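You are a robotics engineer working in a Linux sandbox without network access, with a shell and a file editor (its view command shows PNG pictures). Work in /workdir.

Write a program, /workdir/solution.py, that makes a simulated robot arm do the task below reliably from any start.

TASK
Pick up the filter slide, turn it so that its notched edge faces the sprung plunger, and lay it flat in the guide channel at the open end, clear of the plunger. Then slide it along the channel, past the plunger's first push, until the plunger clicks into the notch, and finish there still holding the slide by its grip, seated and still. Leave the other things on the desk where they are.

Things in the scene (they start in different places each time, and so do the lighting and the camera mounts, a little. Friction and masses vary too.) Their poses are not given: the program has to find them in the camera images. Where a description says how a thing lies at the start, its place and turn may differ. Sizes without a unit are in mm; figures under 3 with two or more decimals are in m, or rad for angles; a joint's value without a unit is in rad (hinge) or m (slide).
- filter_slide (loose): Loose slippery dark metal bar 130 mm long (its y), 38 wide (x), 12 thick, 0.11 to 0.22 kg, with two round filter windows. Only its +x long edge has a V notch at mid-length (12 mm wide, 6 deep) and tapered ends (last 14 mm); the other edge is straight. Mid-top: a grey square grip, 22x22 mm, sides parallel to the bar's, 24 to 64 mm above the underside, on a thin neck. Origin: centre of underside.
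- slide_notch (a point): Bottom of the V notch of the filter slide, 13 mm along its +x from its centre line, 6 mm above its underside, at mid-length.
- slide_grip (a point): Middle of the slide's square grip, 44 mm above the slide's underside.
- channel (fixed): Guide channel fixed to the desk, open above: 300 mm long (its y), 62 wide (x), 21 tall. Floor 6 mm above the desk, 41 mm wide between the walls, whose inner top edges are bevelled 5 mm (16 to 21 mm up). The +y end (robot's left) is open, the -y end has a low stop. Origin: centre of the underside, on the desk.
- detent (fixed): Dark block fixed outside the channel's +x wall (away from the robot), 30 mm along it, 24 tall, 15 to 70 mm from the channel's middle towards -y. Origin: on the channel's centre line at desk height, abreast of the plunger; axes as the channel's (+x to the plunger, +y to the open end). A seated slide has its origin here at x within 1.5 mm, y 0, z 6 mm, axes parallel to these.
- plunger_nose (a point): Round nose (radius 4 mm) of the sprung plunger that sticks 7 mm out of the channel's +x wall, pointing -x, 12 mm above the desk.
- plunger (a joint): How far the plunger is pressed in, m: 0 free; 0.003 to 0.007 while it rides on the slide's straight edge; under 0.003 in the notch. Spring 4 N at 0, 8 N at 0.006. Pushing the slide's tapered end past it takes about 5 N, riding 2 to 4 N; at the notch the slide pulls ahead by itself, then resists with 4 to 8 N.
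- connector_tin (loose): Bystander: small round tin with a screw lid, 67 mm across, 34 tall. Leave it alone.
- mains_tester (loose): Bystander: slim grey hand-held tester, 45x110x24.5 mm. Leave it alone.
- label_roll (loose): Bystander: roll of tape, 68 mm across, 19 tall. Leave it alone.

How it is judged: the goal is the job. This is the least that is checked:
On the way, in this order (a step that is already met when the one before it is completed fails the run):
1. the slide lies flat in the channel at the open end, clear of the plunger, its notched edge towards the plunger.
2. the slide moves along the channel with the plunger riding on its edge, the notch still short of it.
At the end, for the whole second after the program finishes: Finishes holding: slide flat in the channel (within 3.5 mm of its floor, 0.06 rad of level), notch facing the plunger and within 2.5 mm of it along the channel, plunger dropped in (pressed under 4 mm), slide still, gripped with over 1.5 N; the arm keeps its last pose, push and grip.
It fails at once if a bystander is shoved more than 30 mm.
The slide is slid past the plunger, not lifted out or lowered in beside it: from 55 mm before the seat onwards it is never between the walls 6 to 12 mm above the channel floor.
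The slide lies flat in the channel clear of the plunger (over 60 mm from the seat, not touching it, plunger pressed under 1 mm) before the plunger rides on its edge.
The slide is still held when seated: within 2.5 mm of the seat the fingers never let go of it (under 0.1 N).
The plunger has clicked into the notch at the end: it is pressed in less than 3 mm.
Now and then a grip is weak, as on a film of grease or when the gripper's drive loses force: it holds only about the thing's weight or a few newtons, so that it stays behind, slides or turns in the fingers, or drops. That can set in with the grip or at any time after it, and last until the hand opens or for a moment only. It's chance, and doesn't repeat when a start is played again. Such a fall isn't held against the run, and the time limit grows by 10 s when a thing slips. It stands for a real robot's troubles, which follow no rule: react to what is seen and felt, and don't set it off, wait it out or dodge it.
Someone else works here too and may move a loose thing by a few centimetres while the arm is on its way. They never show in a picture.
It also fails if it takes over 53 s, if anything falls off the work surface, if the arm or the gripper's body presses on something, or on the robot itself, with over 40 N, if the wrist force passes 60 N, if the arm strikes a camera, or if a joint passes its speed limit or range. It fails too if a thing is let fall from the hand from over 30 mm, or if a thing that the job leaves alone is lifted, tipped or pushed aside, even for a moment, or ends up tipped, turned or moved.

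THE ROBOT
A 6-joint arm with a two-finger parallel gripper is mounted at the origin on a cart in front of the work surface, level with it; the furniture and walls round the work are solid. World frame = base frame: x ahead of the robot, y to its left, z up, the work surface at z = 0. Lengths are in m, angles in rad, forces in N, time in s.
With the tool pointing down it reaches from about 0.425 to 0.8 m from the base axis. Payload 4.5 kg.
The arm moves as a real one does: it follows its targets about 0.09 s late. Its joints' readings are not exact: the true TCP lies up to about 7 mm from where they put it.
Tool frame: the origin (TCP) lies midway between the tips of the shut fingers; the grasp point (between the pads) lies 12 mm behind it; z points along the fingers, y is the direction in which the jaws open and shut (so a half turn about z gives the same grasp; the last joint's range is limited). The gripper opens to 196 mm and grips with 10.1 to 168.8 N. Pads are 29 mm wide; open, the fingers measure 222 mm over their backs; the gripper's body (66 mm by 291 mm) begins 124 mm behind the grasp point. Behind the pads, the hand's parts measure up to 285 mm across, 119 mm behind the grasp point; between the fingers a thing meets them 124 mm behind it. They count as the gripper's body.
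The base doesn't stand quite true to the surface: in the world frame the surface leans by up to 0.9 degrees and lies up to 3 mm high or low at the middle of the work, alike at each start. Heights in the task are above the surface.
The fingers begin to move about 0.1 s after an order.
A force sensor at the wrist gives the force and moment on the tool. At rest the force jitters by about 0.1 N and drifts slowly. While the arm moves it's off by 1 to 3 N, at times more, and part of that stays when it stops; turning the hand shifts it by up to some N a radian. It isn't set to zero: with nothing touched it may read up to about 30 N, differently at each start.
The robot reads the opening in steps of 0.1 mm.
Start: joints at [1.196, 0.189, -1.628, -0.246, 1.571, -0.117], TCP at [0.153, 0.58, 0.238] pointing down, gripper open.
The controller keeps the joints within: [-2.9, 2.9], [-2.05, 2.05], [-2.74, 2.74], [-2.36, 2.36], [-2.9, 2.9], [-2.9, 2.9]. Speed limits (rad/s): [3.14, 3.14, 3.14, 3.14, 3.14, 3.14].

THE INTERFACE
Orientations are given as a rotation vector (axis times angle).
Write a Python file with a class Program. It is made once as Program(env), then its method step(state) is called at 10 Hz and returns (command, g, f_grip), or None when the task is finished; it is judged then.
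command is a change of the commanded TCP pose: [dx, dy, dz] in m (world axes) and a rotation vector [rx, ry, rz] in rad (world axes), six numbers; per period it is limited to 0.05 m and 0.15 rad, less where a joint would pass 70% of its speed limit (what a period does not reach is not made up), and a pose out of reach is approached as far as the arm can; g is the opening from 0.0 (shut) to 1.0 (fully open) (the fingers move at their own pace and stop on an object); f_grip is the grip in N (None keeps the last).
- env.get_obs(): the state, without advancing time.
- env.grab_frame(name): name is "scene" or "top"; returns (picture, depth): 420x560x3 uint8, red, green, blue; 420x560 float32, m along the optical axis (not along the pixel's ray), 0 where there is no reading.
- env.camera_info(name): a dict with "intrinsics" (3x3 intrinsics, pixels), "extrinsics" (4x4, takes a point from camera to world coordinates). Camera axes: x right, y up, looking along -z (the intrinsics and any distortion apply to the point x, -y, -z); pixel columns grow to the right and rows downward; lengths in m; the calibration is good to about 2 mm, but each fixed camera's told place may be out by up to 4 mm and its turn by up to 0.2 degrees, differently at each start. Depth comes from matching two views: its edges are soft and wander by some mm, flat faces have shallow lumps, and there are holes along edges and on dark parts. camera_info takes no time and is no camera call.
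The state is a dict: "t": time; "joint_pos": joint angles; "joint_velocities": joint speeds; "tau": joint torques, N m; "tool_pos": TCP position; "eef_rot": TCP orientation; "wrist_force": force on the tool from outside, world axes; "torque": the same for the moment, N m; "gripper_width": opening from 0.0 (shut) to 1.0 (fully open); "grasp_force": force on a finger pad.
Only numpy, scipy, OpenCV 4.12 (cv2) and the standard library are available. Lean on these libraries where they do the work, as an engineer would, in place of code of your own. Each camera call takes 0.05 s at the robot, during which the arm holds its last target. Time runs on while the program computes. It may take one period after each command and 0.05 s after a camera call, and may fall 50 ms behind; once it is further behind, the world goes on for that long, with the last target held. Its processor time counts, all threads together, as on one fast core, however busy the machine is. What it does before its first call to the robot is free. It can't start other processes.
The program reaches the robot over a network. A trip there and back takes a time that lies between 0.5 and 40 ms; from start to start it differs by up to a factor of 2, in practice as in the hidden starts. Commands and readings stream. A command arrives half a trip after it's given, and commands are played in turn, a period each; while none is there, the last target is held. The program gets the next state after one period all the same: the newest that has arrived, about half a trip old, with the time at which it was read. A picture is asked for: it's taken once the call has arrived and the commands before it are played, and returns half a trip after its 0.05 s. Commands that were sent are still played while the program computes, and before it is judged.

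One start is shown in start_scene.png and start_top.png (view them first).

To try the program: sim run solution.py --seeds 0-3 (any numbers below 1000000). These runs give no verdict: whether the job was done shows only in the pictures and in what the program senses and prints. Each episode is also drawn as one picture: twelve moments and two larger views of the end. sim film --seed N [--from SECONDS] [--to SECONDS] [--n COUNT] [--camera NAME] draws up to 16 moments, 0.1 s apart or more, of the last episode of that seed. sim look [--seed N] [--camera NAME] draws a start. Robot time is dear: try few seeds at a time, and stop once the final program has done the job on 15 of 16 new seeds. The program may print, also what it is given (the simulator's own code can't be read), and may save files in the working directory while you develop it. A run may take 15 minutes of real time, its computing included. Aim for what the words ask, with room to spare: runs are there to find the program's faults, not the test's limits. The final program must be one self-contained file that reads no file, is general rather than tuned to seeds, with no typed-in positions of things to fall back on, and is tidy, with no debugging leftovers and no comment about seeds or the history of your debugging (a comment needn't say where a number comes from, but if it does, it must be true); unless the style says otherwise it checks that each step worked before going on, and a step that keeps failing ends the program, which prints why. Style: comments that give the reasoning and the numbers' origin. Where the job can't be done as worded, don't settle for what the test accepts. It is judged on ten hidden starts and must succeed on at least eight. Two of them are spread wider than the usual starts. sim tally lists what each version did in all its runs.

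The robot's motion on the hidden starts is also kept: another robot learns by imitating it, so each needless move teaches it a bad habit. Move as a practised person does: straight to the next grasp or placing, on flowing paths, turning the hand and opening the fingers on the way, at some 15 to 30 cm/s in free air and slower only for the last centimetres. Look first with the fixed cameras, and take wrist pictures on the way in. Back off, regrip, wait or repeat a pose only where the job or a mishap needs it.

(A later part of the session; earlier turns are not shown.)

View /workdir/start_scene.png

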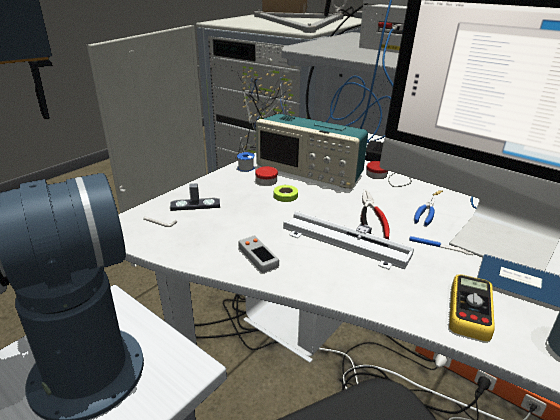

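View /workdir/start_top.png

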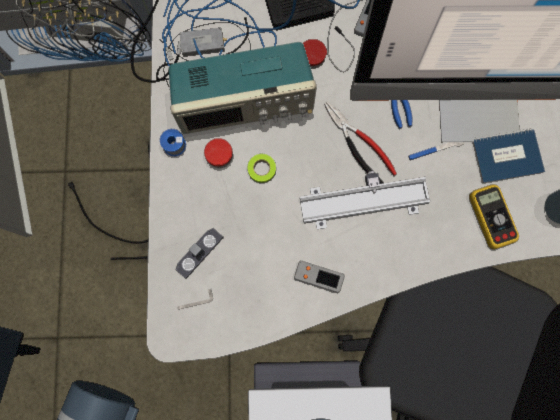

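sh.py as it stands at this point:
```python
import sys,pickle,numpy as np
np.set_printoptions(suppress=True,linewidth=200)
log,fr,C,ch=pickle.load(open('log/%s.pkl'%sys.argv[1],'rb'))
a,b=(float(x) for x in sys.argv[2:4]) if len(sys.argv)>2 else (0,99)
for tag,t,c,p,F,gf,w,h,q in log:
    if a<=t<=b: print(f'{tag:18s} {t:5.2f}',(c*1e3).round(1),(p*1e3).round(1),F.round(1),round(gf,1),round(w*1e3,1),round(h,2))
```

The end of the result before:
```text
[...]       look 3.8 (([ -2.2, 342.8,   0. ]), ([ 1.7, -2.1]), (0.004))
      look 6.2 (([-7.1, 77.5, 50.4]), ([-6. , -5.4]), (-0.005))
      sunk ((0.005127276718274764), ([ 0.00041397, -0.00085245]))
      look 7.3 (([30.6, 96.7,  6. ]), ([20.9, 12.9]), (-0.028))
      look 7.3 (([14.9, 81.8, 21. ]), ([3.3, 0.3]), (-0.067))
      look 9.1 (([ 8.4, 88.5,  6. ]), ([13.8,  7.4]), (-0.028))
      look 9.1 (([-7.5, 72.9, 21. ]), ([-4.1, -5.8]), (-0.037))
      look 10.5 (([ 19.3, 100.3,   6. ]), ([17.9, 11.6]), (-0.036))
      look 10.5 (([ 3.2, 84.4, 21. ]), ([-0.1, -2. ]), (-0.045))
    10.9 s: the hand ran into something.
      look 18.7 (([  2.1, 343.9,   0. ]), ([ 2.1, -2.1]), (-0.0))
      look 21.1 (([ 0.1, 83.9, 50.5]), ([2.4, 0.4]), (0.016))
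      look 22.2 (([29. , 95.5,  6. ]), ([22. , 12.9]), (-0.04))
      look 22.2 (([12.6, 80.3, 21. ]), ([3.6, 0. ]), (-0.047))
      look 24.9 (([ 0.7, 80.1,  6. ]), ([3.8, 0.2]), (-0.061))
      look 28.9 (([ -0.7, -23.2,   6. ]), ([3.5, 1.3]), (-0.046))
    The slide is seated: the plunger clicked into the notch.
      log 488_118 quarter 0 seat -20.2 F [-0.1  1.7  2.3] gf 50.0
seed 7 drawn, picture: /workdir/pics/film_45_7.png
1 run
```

```bash
cd /workdir; python3 sh.py 488_118 6.2 11.6;python3 sh.py 488_118 21 25.5; echo; python3 sh.py 485_198 14.2 21; echo; python3 sh.py 548_79 3.6 7.4
```

```text
lay/follow          6.32 [ 1.9 81.5 76.1] [-1.5 82.6 82.3] [ 0.2 -0.1  0.1] 50.0 21.7 -0.13
lay/follow          6.42 [ 5.7 81.2 70.5] [-0.4 82.4 80.6] [-0.1 -0.   0.1] 50.0 21.7 -0.13
lay/follow          6.52 [ 8.5 80.9 66.3] [ 2.2 82.1 76. ] [ 0.   0.  -0.5] 50.0 21.7 -0.13
lay                 6.62 [ 9.5 80.8 63.3] [ 5.7 81.7 70.6] [ 0.2 -0.  -0.1] 50.0 21.7 -0.13
lay                 6.72 [ 9.5 80.8 61.8] [ 8.2 81.4 66.4] [ 0.3 -0.  -1.5] 50.0 21.7 -0.13
lay/lower           6.82 [ 9.5 80.8 60.3] [ 9.5 81.2 63.8] [ 0.   0.  -0.8] 50.0 21.7 -0.13
lay/lower           6.92 [ 9.5 80.8 58.8] [10.3 81.2 62.7] [ 0.1 -0.  -0.2] 50.0 21.7 -0.13
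lay/lower           7.02 [ 9.5 80.8 57.3] [10.1 81.2 61.1] [-0.1  0.  -0.2] 50.0 21.7 -0.13
lay/lower           7.12 [ 9.5 80.8 55.8] [ 9.9 81.2 59.5] [-0.  -0.  -0.4] 50.0 21.7 -0.13
lay                 7.22 [ 9.5 80.8 56.3] [10.7 81.1 58.7] [-1.   1.3  9.6] 50.1 21.7 -0.13
lay/follow          7.32 [ 9.5 80.8 59.8] [11.7 81.1 58.6] [-1.3  2.  12.9] 50.1 21.7 -0.13
lay/follow          7.54 [ 8.2 80.6 63.3] [11.3 81.1 58.7] [1.5 1.5 6.2] 50.0 21.7 -0.13
lay/follow          7.64 [ 4.5 80.2 63.3] [ 8.7 81.2 59.6] [-0.1  0.  -1.7] 50.0 21.7 -0.13
lay/follow          7.74 [-0.4 79.6 63.3] [ 7.5 81.  62.8] [0.3 0.  0. ] 50.0 21.7 -0.13
lay/follow          7.84 [-4.2 79.1 63.3] [ 3.9 80.5 63.5] [ 0.1 -0.  -1.2] 50.0 21.7 -0.13
lay/follow          7.94 [-5.4 79.  63.3] [-0.9 80.  63.4] [-0.1 -0.  -0.7] 50.0 21.7 -0.13
lay/follow          8.04 [-5.4 79.  63.3] [-4.1 79.5 63.6] [-0.2 -0.1 -0.5] 50.0 21.7 -0.13
lay/follow          8.14 [-5.4 79.  63.3] [-5.3 79.4 63.7] [-0.1 -0.  -0.6] 50.0 21.7 -0.13
lay                 8.24 [-5.4 79.  61.8] [-5.3 79.4 63.8] [-0.  -0.1 -0.9] 50.0 21.7 -0.13
lay                 8.34 [-5.4 79.  60.3] [-5.1 79.3 63.9] [-0.1  0.  -0.4] 50.0 21.7 -0.13
lay/lower           8.44 [-5.4 79.  58.8] [-4.8 79.3 63.1] [0.1 0.  0.2] 50.0 21.7 -0.13
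lay/lower           8.54 [-5.4 79.  57.3] [-5.1 79.4 61.2] [0.1 0.  0.1] 50.0 21.7 -0.13
lay/lower           8.64 [-5.4 79.  55.8] [-5.2 79.4 59.5] [ 0.1 -0.  -0.1] 50.0 21.7 -0.13
lay/lower           8.74 [-5.4 79.  54.3] [-5.2 79.4 57.8] [ 0.   0.  -0.3] 50.0 21.7 -0.13
lay/lower           8.84 [-5.4 79.  52.8] [-5.3 79.4 56.2] [ 0.1  0.  -0.2] 50.0 21.7 -0.13
lay/lower           8.94 [-5.4 79.  51.3] [-5.  79.3 54.9] [1.3 0.3 1.8] 50.0 21.7 -0.13
lay                 9.04 [-5.4 79.  51.5] [-4.3 79.3 54. ] [2.6 0.7 5.5] 50.0 21.7 -0.13
lay/follow          9.14 [-5.4 79.  55. ] [-4.3 79.2 52.8] [6.3 0.1 0.4] 50.0 21.7 -0.13
lay/follow          9.37 [-4.7 79.6 58.5] [-4.4 79.2 53. ] [11.4 -0.  -3.2] 50.0 21.7 -0.13
lay/follow          9.47 [-2.8 81.4 58.5] [-5.2 79.3 55.2] [2.1 0.3 0.7] 50.0 21.7 -0.13
lay/follow          9.57 [-0.3 83.7 58.5] [-5.5 79.9 57. ] [-0.1 -0.1  0.2] 50.0 21.7 -0.13
lay/follow          9.67 [ 1.6 85.5 58.5] [-2.9 81.7 58.7] [ 0.1 -0.1  0.6] 50.0 21.7 -0.13
lay/follow          9.77 [ 2.2 86.1 58.5] [-0.2 84.  59.2] [0.1 0.1 0. ] 50.0 21.7 -0.13
lay/follow          9.87 [ 2.2 86.1 58.5] [ 1.5 85.7 59.2] [ 0.2  0.1 -0. ] 50.0 21.7 -0.13
lay/follow          9.97 [ 2.2 86.1 58.5] [ 2.1 86.3 59.1] [0.1 0.1 0.2] 50.0 21.7 -0.13
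lay                10.07 [ 2.2 86.1 57. ] [ 2.2 86.4 59.1] [0.1 0.  0.2] 50.0 21.7 -0.13
lay                10.17 [ 2.2 86.1 55.5] [ 2.1 86.4 58.6] [-0.1  0.  -0.3] 50.0 21.7 -0.13
lay/lower          10.27 [ 2.2 86.1 54. ] [ 2.7 86.4 57.7] [ 0. -0.  0.] 50.0 21.7 -0.13
lay                10.37 [ 2.2 86.1 55. ] [ 2.9 86.4 56.8] [-27.2   0.5  39.3] 50.0 21.7 -0.13
lay/follow         10.47 [ 2.2 86.1 58.5] [ 3.1 86.4 56.7] [-32.9   0.4  47.6] 50.0 21.7 -0.13
lay/follow         10.69 [ 1.8 85.5 62. ] [ 2.5 86.4 56.7] [-3.  -0.3  4.4] 50.0 21.7 -0.13
lay/follow         10.79 [ 0.6 83.9 62. ] [ 1.4 86.5 58.3] [-0.1 -0.1 -0.6] 50.0 21.7 -0.13
recover/put_back/pause 10.89 [ 0.6 83.9 64.4] [ 1.4 85.9 61.4] [-0.3  0.1 -0.1] 50.0 21.7 -0.13
recover/put_back/pause 10.99 [ 0.6 83.9 71.5] [ 1.2 84.6 63.1] [ 0.1 -0.2 -0. ] 50.0 21.7 -0.13
recover/put_back/pause 11.09 [ 0.6 83.9 81. ] [-0.1 84.4 65.5] [-0.2 -0.1 -2.4] 50.0 21.7 -0.13
recover/put_back/pause 11.19 [ 0.6 83.9 90.5] [ 0.1 84.3 72.8] [-0.  -0.  -0.6] 50.0 21.7 -0.13
recover/put_back/pause 11.29 [ 0.6 83.9 97.6] [ 0.4 84.2 82.3] [-0.  -0.1 -0.2] 50.0 21.7 -0.13
recover/put_back/follow 11.39 [  0.5  85.3 100. ] [ 0.7 84.1 91.5] [-0.  -0.1 -0.1] 50.0 21.7 -0.12
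recover/put_back/follow 11.49 [  0.4  91.1 100. ] [ 0.9 84.2 98.1] [ 0.  -0.2  0.9] 50.0 21.7 -0.08
recover/put_back/follow 11.59 [  0.2 102.7 100. ] [  0.8  86.4 100.4] [-0.  -0.5  0.5] 50.0 21.7 0.0
lay/follow         21.07 [-1.5 81.6 79.8] [-2.2 83.7 82.1] [ 0.2 -0.5 -1.4] 50.0 21.7 -0.13
lay/follow         21.23 [ 1.  80.9 74.3] [-1.9 82.  82.2] [ 0.  -0.  -0.3] 50.0 21.7 -0.13
lay/follow         21.32 [ 4.3 80.1 67. ] [-0.3 81.8 80.4] [0. 0. 0.] 50.0 21.7 -0.13
lay/follow         21.43 [ 6.8 79.5 61.5] [ 2.  81.1 74.5] [ 0.1 -0.  -0.4] 50.0 21.7 -0.13
lay                21.52 [ 7.7 79.3 58.1] [ 4.7 80.3 67.3] [ 0.2 -0.1 -1.4] 50.0 21.7 -0.13
lay                21.62 [ 7.7 79.3 56.6] [ 6.6 79.8 61.7] [ 0.2 -0.1 -2.6] 50.0 21.7 -0.13
lay/lower          21.73 [ 7.7 79.3 55.1] [ 7.5 79.6 58.5] [ 0.   0.  -0.3] 50.0 21.7 -0.13
lay/lower          21.82 [ 7.7 79.3 53.6] [ 7.7 79.6 57. ] [-0.   0.   0.6] 50.0 21.7 -0.13
lay/lower          21.93 [ 7.7 79.3 52.1] [ 7.8 79.6 55.6] [-0.   0.   0.3] 50.0 21.7 -0.13
lay/lower          22.02 [ 7.7 79.3 50.6] [ 7.8 79.7 54.1] [-0.   0.   0.5] 50.0 21.7 -0.13
lay                22.12 [ 7.7 79.3 50.8] [ 7.9 79.6 52.6] [-1.   0.4  4.8] 50.0 21.7 -0.13
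lay/follow         22.23 [ 7.7 79.3 54.3] [ 8.9 79.7 52.5] [-1.   1.1  9.3] 50.0 21.7 -0.13
lay/follow         22.45 [ 6.6 79.2 57.8] [ 8.7 79.8 52.6] [1.  0.9 3.9] 50.0 21.7 -0.13
lay/follow         22.55 [ 3.5 79.2 57.8] [ 6.5 79.9 53.9] [-0.2  0.  -0.4] 50.0 21.7 -0.13
lay/follow         22.65 [-0.7 79.1 57.8] [ 5.9 79.9 57.3] [0.3 0.  1.1] 50.0 21.7 -0.13
lay/follow         22.75 [-3.9 79.  57.8] [ 3.  79.8 58.1] [ 0. -0. -0.] 50.0 21.7 -0.13
lay/follow         22.85 [-4.9 79.  57.8] [-1.1 79.7 58. ] [-0.1 -0.   0.3] 50.0 21.7 -0.13
lay/follow         22.95 [-4.9 79.  57.8] [-3.9 79.5 58.2] [-0.2 -0.   0.4] 50.0 21.7 -0.13
lay/follow         23.05 [-4.9 79.  57.8] [-4.8 79.5 58.3] [-0.2 -0.   0.3] 50.0 21.7 -0.13
lay                23.15 [-4.9 79.  56.3] [-4.8 79.4 58.3] [-0.1  0.   0.4] 50.0 21.7 -0.13
lay                23.25 [-4.9 79.  54.8] [-4.6 79.4 58.5] [-0.2  0.   1. ] 50.0 21.7 -0.13
lay/lower          23.35 [-4.9 79.  53.3] [-4.3 79.4 57.6] [ 0.1 -0.  -0.1] 50.0 21.7 -0.13
lay/lower          23.45 [-4.9 79.  51.8] [-4.6 79.4 55.8] [ 0.   0.  -0.6] 50.0 21.7 -0.13
lay/lower          23.55 [-4.9 79.  50.3] [-4.7 79.4 54. ] [ 0.1 -0.  -0.2] 50.0 21.7 -0.13
lay/lower          23.65 [-4.9 79.  48.8] [-4.7 79.4 52.4] [ 0.1 -0.  -0.1] 50.0 21.7 -0.13
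lay/lower          23.75 [-4.9 79.  47.3] [-4.8 79.4 50.8] [0.2 0.  0. ] 50.0 21.7 -0.13
lay/lower          23.85 [-4.9 79.  45.8] [-4.8 79.4 49.2] [ 0.1  0.  -0.3] 50.0 21.7 -0.13
lay/lower          23.95 [-4.9 79.  44.3] [-4.4 79.4 48. ] [1.4 0.4 1.5] 50.0 21.7 -0.13
lay/lower          24.05 [-4.5 79.  42.8] [-4.2 79.3 46.7] [3.2 0.  0.1] 50.0 21.7 -0.13
lay/lower          24.15 [-4.2 79.  41.3] [-4.2 79.3 45.1] [3.3 0.  0.5] 50.0 21.7 -0.13
lay/lower          24.25 [-3.9 79.  39.8] [-4.1 79.3 43.4] [2.9 0.1 0.6] 50.0 21.7 -0.13
lay/lower          24.35 [-3.7 79.  38.3] [-4.  79.3 41.7] [2.3 0.1 0.7] 50.0 21.7 -0.13
lay/lower          24.45 [-3.6 79.  37.7] [-4.  79.3 40. ] [1.6 0.  0.2] 50.0 21.7 -0.13
lay/lower          24.55 [-3.6 79.  37.1] [-3.9 79.3 38.6] [ 1.2  0.  -0.1] 50.0 21.7 -0.13
lay/lower          24.65 [-3.6 79.  36.5] [-3.9 79.4 37.9] [ 0.4 -0.   0.2] 50.0 21.7 -0.13
lay                24.75 [-3.6 79.  36.8] [-3.4 79.3 37.7] [-1.3  1.2  5.6] 50.0 21.7 -0.13
seat/push          24.85 [-3.7 77.  37.1] [-3.  79.3 37.7] [-1.6  1.9  7.4] 50.0 21.7 -0.13
seat/push          25.02 [-3.7 73.  37.4] [-3.  79.1 37.6] [-0.4  2.8  6.5] 50.0 21.7 -0.13
seat/push          25.12 [-3.7 67.  37.6] [-2.9 77.  37.6] [-0.3  2.6  6. ] 50.0 21.7 -0.13
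seat/push          25.22 [-3.7 61.  37.8] [-3.2 72.8 37.7] [-0.2  2.3  4.9] 50.0 21.7 -0.13
seat/push          25.32 [-3.7 55.  37.9] [-3.6 66.9 37.7] [-0.1  1.4  3.3] 50.0 21.7 -0.13
seat/push          25.42 [-3.7 49.5 37.9] [-3.9 60.7 37.8] [0.4 0.6 1.4] 50.0 21.7 -0.13

lay/lower          14.22 [-0.1 77.9 41.7] [ 0.  78.4 45.1] [-0.   0.  -0.1] 49.9 21.7 -0.18
lay/lower          14.32 [-0.1 77.9 40.2] [-0.  78.4 43.5] [-0.   0.   0.3] 49.9 21.7 -0.18
lay/lower          14.42 [-0.1 77.9 38.7] [ 0.  78.4 42.1] [-0.  0.  0.] 49.9 21.7 -0.18
lay/lower          14.52 [-0.1 77.9 38.1] [ 0.  78.4 40.6] [-0.   0.   0.2] 49.9 21.7 -0.18
lay/lower          14.62 [-0.1 77.9 37.5] [-0.1 78.4 39.2] [-0.   0.  -0.6] 49.9 21.7 -0.18
lay/lower          14.72 [-0.1 77.9 36.9] [-0.  78.4 38.5] [-0.   0.  -0.1] 49.9 21.7 -0.18
lay/lower          14.82 [-0.1 77.9 36.3] [ 0.1 78.4 38.1] [-0.5 -0.2  2.4] 49.9 21.7 -0.18
lay                14.92 [-0.1 77.9 37.3] [ 0.4 78.3 38. ] [-13.1   2.2  21.4] 49.9 21.7 -0.18
seat/push          15.02 [-1.6 75.9 38.6] [ 0.5 78.3 38. ] [-17.    2.8  27.4] 49.9 21.7 -0.18
seat/regrip/pause  15.18 [-1.6 75.9 38.6] [-0.2 77.9 37.8] [0.3 0.7 1.1] 11.1 21.8 -0.18
seat/regrip/pause  15.34 [-1.6 75.9 38.6] [-1.5 76.4 38.7] [-0.1  0.2  1. ] 10.8 21.8 -0.18
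seat/regrip/pause  15.44 [-1.6 75.9 38.6] [-1.4 76.4 39. ] [-0.   0.   1.7] 0.0 33.9 -0.18
seat/regrip/follow 15.54 [-1.3 76.4 38.2] [-1.4 76.4 39.1] [-0.   0.1  1.5] 0.0 44.5 -0.18
seat/regrip/follow 15.64 [-0.7 77.5 37.4] [-1.4 76.4 39.1] [-0.   0.   1.8] 0.0 45.9 -0.18
seat/regrip/follow 15.74 [-0.4 78.  37. ] [-1.4 76.6 38.9] [-0.  -0.   2.1] 0.0 46.0 -0.18
seat/regrip/pause  15.84 [-0.4 78.  37. ] [-1.2 77.6 38.1] [-0.1  0.1  1.2] 0.0 46.0 -0.18
seat/regrip/shut   15.94 [-0.4 78.  37. ] [-0.8 78.2 37.6] [0.  0.1 0. ] 0.0 46.0 -0.18
seat/regrip/shut   16.04 [-0.4 78.  37. ] [-0.6 78.3 37.6] [-0.   0.   0.1] 0.0 46.0 -0.18
seat/regrip/shut   16.14 [-0.4 78.  37. ] [-0.5 78.4 37.6] [ 0.  0. -0.] 0.0 33.9 -0.18
seat/push          16.24 [-0.4 76.  37. ] [-0.4 78.3 37.6] [-0.2  0.2  0.6] 50.0 21.7 -0.18
seat/push          16.34 [-0.4 72.  37. ] [-0.4 78.2 37.6] [-0.1  1.1  0.4] 50.0 21.7 -0.18
seat/push          16.44 [-0.4 66.  37. ] [-0.3 76.2 37.6] [-0.1  1.   1.1] 50.0 21.7 -0.18
seat/push          16.54 [-0.4 60.  36.9] [-0.2 71.9 37.6] [-0.1  0.9  0.9] 50.0 21.7 -0.18
seat/push          16.64 [-0.4 54.  36.9] [-0.1 65.8 37.6] [-0.1  0.5  0.3] 50.0 21.7 -0.18
seat/push          16.74 [-0.4 48.  36.9] [-0.1 59.6 37.6] [-0.1  0.6  0.6] 50.0 21.7 -0.18
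seat/push          16.84 [-0.4 42.  36.9] [-0.1 53.5 37.6] [-0.2  0.7  0.8] 50.0 21.7 -0.18
seat/push          16.94 [-0.4 36.  36.9] [-0.1 47.5 37.7] [-0.2  0.8  1. ] 50.0 21.7 -0.18
seat/push          17.04 [-0.4 30.  36.9] [-0.1 41.5 37.7] [-0.1  0.8  1.4] 50.0 21.7 -0.18
seat/push          17.14 [-0.4 24.  37. ] [-0.1 35.5 37.7] [-0.1  0.9  2.8] 50.0 21.7 -0.18
seat/push          17.24 [-0.4 18.  37.1] [-0.1 29.5 37.7] [-0.1  0.8  3. ] 50.0 21.7 -0.18
seat/push          17.34 [-0.4 12.  37.2] [-0.2 23.5 37.7] [-0.   0.7  2.3] 50.0 21.7 -0.18
seat/push          17.44 [-0.4  6.6 37.2] [-0.2 17.5 37.7] [0.  0.6 2.4] 50.0 21.7 -0.18
seat/push          17.54 [-0.4  2.  37.3] [-0.3 11.7 37.8] [0.1 0.4 1.9] 50.0 21.7 -0.18
seat/push          17.64 [-0.4 -2.  37.3] [-0.4  6.4 37.7] [0.1 0.3 1.5] 50.0 21.7 -0.18
seat/push          17.74 [-0.4 -6.  37.3] [-0.4  1.8 37.8] [0.1 0.2 1.6] 50.0 21.7 -0.18
seat/push          17.84 [ -0.4 -10.   37.3] [-0.4 -2.2 37.8] [0.1 0.1 1.1] 50.0 21.7 -0.18
seat/push          17.94 [ -0.9 -14.   37.7] [-0.4 -5.5 37.8] [-4.3  4.1  7.8] 50.0 21.7 -0.18
seat/push          18.04 [ -1.5 -18.   38. ] [-0.5 -9.1 37.8] [-5.1  4.8  7.9] 50.0 21.7 -0.18
seat/push          18.14 [ -2.2 -22.   38.3] [ -1.2 -12.9  37.9] [-5.6  3.8  6.9] 50.0 21.7 -0.18
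seat/push          18.24 [ -2.2 -26.   38.3] [ -1.7 -16.7  38.1] [0.9 4.1 0.6] 50.0 21.7 -0.18
seat/push          18.34 [ -1.9 -30.   38.2] [ -1.7 -20.6  38.6] [ 3.   3.9 -1.4] 50.0 21.7 -0.18
seat/push          18.44 [ -1.7 -34.   38.1] [ -1.7 -24.8  38.6] [ 2.6  3.9 -1.4] 50.0 21.7 -0.18
seat/push          18.54 [ -1.5 -38.   37.9] [ -1.7 -29.3  38.5] [ 2.1  3.9 -1.8] 50.0 21.7 -0.18
seat/push          18.64 [ -1.4 -42.   37.8] [ -1.7 -33.7  38.4] [ 1.4  3.6 -2.2] 50.0 21.7 -0.18
seat/push          18.74 [ -1.4 -45.8  37.6] [ -1.6 -37.9  38.2] [ 0.8  3.5 -2.1] 50.0 21.7 -0.18
seat/push          18.84 [ -1.4 -48.8  37.5] [ -1.6 -42.   38. ] [ 0.1  3.3 -1.6] 50.0 21.7 -0.18
seat/push          18.94 [ -1.4 -51.   37.4] [ -1.6 -45.9  38. ] [-0.7  2.9  0.1] 50.0 21.7 -0.18
seat/push          19.04 [ -1.5 -52.7  37.4] [ -1.6 -48.9  38. ] [-1.7  2.6  0.9] 50.0 21.7 -0.18
seat/push          19.14 [ -1.7 -54.   37.4] [ -1.6 -51.1  38. ] [-1.9  2.5  0.9] 50.0 21.7 -0.18
seat/push          19.24 [ -1.7 -55.2  37.4] [ -1.6 -52.8  38. ] [-0.8  2.5  0.5] 50.0 21.7 -0.18
seat/push          19.34 [ -1.7 -56.4  37.3] [ -1.6 -54.1  38. ] [ 0.1  2.6 -0.2] 50.0 21.7 -0.18
seat/push          19.44 [ -1.7 -57.6  37.3] [ -1.6 -55.2  38. ] [-0.7  2.5  0.8] 50.0 21.7 -0.18
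seat/push          19.54 [ -1.7 -58.8  37.4] [ -1.6 -56.4  38. ] [-1.3  2.4  1.8] 50.0 21.7 -0.18
seat/push          19.64 [ -1.8 -60.   37.4] [ -1.6 -57.6  38. ] [-1.4  2.3  1.9] 50.0 21.7 -0.18
seat/push          19.74 [ -1.8 -61.2  37.4] [ -1.6 -58.7  38. ] [-1.1  2.3  1.4] 50.0 21.7 -0.18
seat/push          19.84 [ -1.8 -62.4  37.5] [ -1.6 -59.8  38. ] [-0.8  2.4  1.8] 50.0 21.7 -0.18
seat/push          19.94 [ -1.8 -63.6  37.4] [ -1.6 -61.   38.1] [-0.   1.7  0.5] 50.0 21.7 -0.18
seat/push          20.04 [ -1.8 -64.8  37.4] [ -1.6 -62.3  38.1] [ 0.5  0.8 -0.6] 50.0 21.7 -0.18
seat/push          20.14 [ -1.6 -65.8  37.2] [ -1.7 -63.9  38.1] [ 2.4 -4.2 -2.1] 50.0 21.7 -0.18
seat/push          20.24 [ -1.6 -66.8  37.1] [ -1.6 -66.2  38.4] [ 1.1 -5.3 -0.4] 50.0 21.7 -0.18
seat/push          20.34 [ -1.6 -67.5  37. ] [ -1.6 -66.8  38.1] [ 1.1 -2.6 -0.9] 50.0 21.7 -0.18
seat/push          20.44 [ -1.7 -67.8  37.2] [ -1.4 -67.1  38. ] [-2.  -0.5  5.1] 50.0 21.7 -0.18
seat/push          20.54 [ -1.7 -68.2  37.4] [ -1.3 -67.3  38. ] [-0.6 -0.6  3.9] 50.0 21.7 -0.18
seat/push          20.64 [ -1.7 -68.4  37.6] [ -1.3 -67.4  38. ] [-0.4 -0.1  5. ] 50.0 21.7 -0.18
seat/push          20.74 [ -1.7 -68.6  37.8] [ -1.3 -67.6  38. ] [0.2 0.  5.3] 50.0 21.7 -0.18
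seat/push          20.84 [ -1.7 -68.7  38. ] [ -1.3 -67.8  38. ] [0.1 0.3 5.8] 50.0 21.7 -0.18
                   20.94 [ -1.7 -68.7  38. ] [ -1.4 -67.9  38. ] [-0.3  0.5  6.9] 50.0 21.7 -0.18

pick/shut           3.68 [ 60.2 353.8  31. ] [ 60.6 354.2  31.7] [ 0.  -0.   0.4] 0.0 37.1 1.83
carry/follow        3.78 [ 60.2 353.8  34.2] [ 60.6 354.2  31.7] [ 0.3  0.  -0.7] 50.0 21.7 1.83
carry/follow        3.94 [ 60.2 353.8  43.7] [ 60.3 354.1  31.7] [ 0.7  0.1 -2. ] 50.0 21.7 1.83
carry/follow        4.04 [ 60.2 353.8  56.3] [ 59.1 353.9  34.7] [ 0.2 -0.  -2.1] 0.2 23.3 1.83
carry/follow        4.14 [ 60.2 353.8  69. ] [ 59.7 353.9  44.8] [0.1 0.  0.3] 0.0 23.4 1.83
carry/follow        4.24 [ 59.8 352.   78.5] [ 60.2 353.9  57.7] [ 0.1 -0.   0.2] 0.0 23.5 1.82
carry/follow        4.34 [ 58.3 345.   81.7] [ 60.4 353.7  70. ] [0.1 0.2 1.6] 0.0 23.5 1.78
carry/follow        4.44 [ 55.2 331.   81.7] [ 60.  351.2  78.8] [-0.4  0.3  1.4] 0.0 23.5 1.7
carry/follow        4.54 [ 51.  311.7  81.7] [ 58.8 343.3  82.6] [0.3 0.5 2.9] 0.0 23.5 1.58
carry/follow        4.64 [ 46.4 290.7  81.7] [ 55.  328.8  82.3] [0.1 0.4 0.7] 0.0 11.5 1.46
recover/pause       4.74 [ 43.7 278.1  84.7] [ 50.8 309.7  82.2] [0.  0.2 0.6] 0.0 1.4 1.38
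recover/pause       4.84 [ 42.5 272.8  93.6] [ 46.5 290.8  82.7] [-0.2 -0.6 -0.1] 0.0 0.5 1.35
recover/pause       4.94 [ 42.5 272.8 102.5] [ 44.1 278.8  86.8] [-0.3 -0.5 -0.5] 0.0 12.6 1.35
recover/pause       5.04 [ 42.5 272.8 105.5] [ 42.5 273.8  94.6] [-0.3 -0.4  0.3] 0.0 33.4 1.35
pick/follow         5.14 [ 42.8 274.5 105.4] [ 42.9 273.4 102.8] [-0.1  0.   2.5] 0.0 55.4 1.36
pick/follow         5.31 [ 44.2 281.2 104.8] [ 42.9 273.4 106.1] [-0.2 -0.1  0.4] 0.0 69.5 1.41
pick/follow         5.41 [ 46.8 294.5 103.6] [ 43.6 275.7 106.5] [-0.2 -0.4  0.3] 0.0 70.0 1.49
pick/follow         5.51 [ 50.5 312.9 102. ] [ 45.2 283.4 105.9] [-0.2 -0.5  0.9] 0.0 70.0 1.6
pick/follow         5.61 [ 54.1 331.3 100.2] [ 47.9 297.  104.7] [-0.2 -0.4  0.3] 0.0 70.0 1.72
pick/follow         5.71 [ 56.8 344.6  98.5] [ 51.5 314.8 103.1] [-0.  -0.1 -1.3] 0.0 70.0 1.8
pick/follow         5.81 [ 58.1 351.3  96.9] [ 54.8 332.1 101.4] [0.  0.3 0.1] 0.0 70.0 1.84
pick/follow         5.97 [ 58.4 353.   94.3] [ 57.3 346.2  99.2] [-0.  -0.2  0.6] 0.0 70.0 1.85
pick/follow         6.07 [ 58.4 353.   88.3] [ 58.  351.1  97.2] [0.  0.3 1.3] 0.0 70.0 1.85
pick/follow         6.17 [ 58.4 353.   79. ] [ 59.1 353.   94.4] [0.2 0.1 1.6] 0.0 70.0 1.85
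pick/follow         6.27 [ 58.4 353.   68.3] [ 59.5 353.3  88.3] [ 0.1 -0.   2.1] 0.0 70.0 1.85
pick/follow         6.37 [ 58.4 353.   57.7] [ 59.1 353.3  78.5] [ 0.  -0.   0.1] 0.0 70.0 1.85
pick/follow         6.47 [ 58.4 353.   47. ] [ 58.8 353.3  67.6] [-0. -0.  0.] 0.0 70.0 1.85
pick/follow         6.57 [ 58.4 353.   37.8] [ 58.8 353.4  56.9] [ 0.  -0.   0.7] 0.0 70.0 1.85
pick/follow         6.67 [ 58.4 353.   32.5] [ 58.6 353.4  46.5] [-0.  -0.   0.8] 0.0 70.0 1.85
pick/shut           6.77 [ 58.4 353.   31. ] [ 58.4 353.5  37.8] [-0.   0.  -0.1] 0.0 70.0 1.85
pick/shut           6.87 [ 58.4 353.   31. ] [ 58.3 353.5  32.9] [-0.   0.  -0.6] 0.0 70.0 1.85
pick/shut           6.97 [ 58.4 353.   31. ] [ 58.6 353.5  31.6] [0.1 0.  0.4] 0.0 57.9 1.85
pick/shut           7.07 [ 58.4 353.   31. ] [ 58.7 353.5  31.7] [0.1 0.  0.5] 0.0 37.1 1.85
carry/follow        7.17 [ 58.4 353.   34.2] [ 58.8 353.5  31.7] [-0.1  0.4  1.8] 49.9 21.7 1.85
carry/follow        7.33 [ 58.4 353.   43.7] [ 58.6 353.4  31.8] [ 0.8  0.2 -0.9] 49.9 21.7 1.85
```

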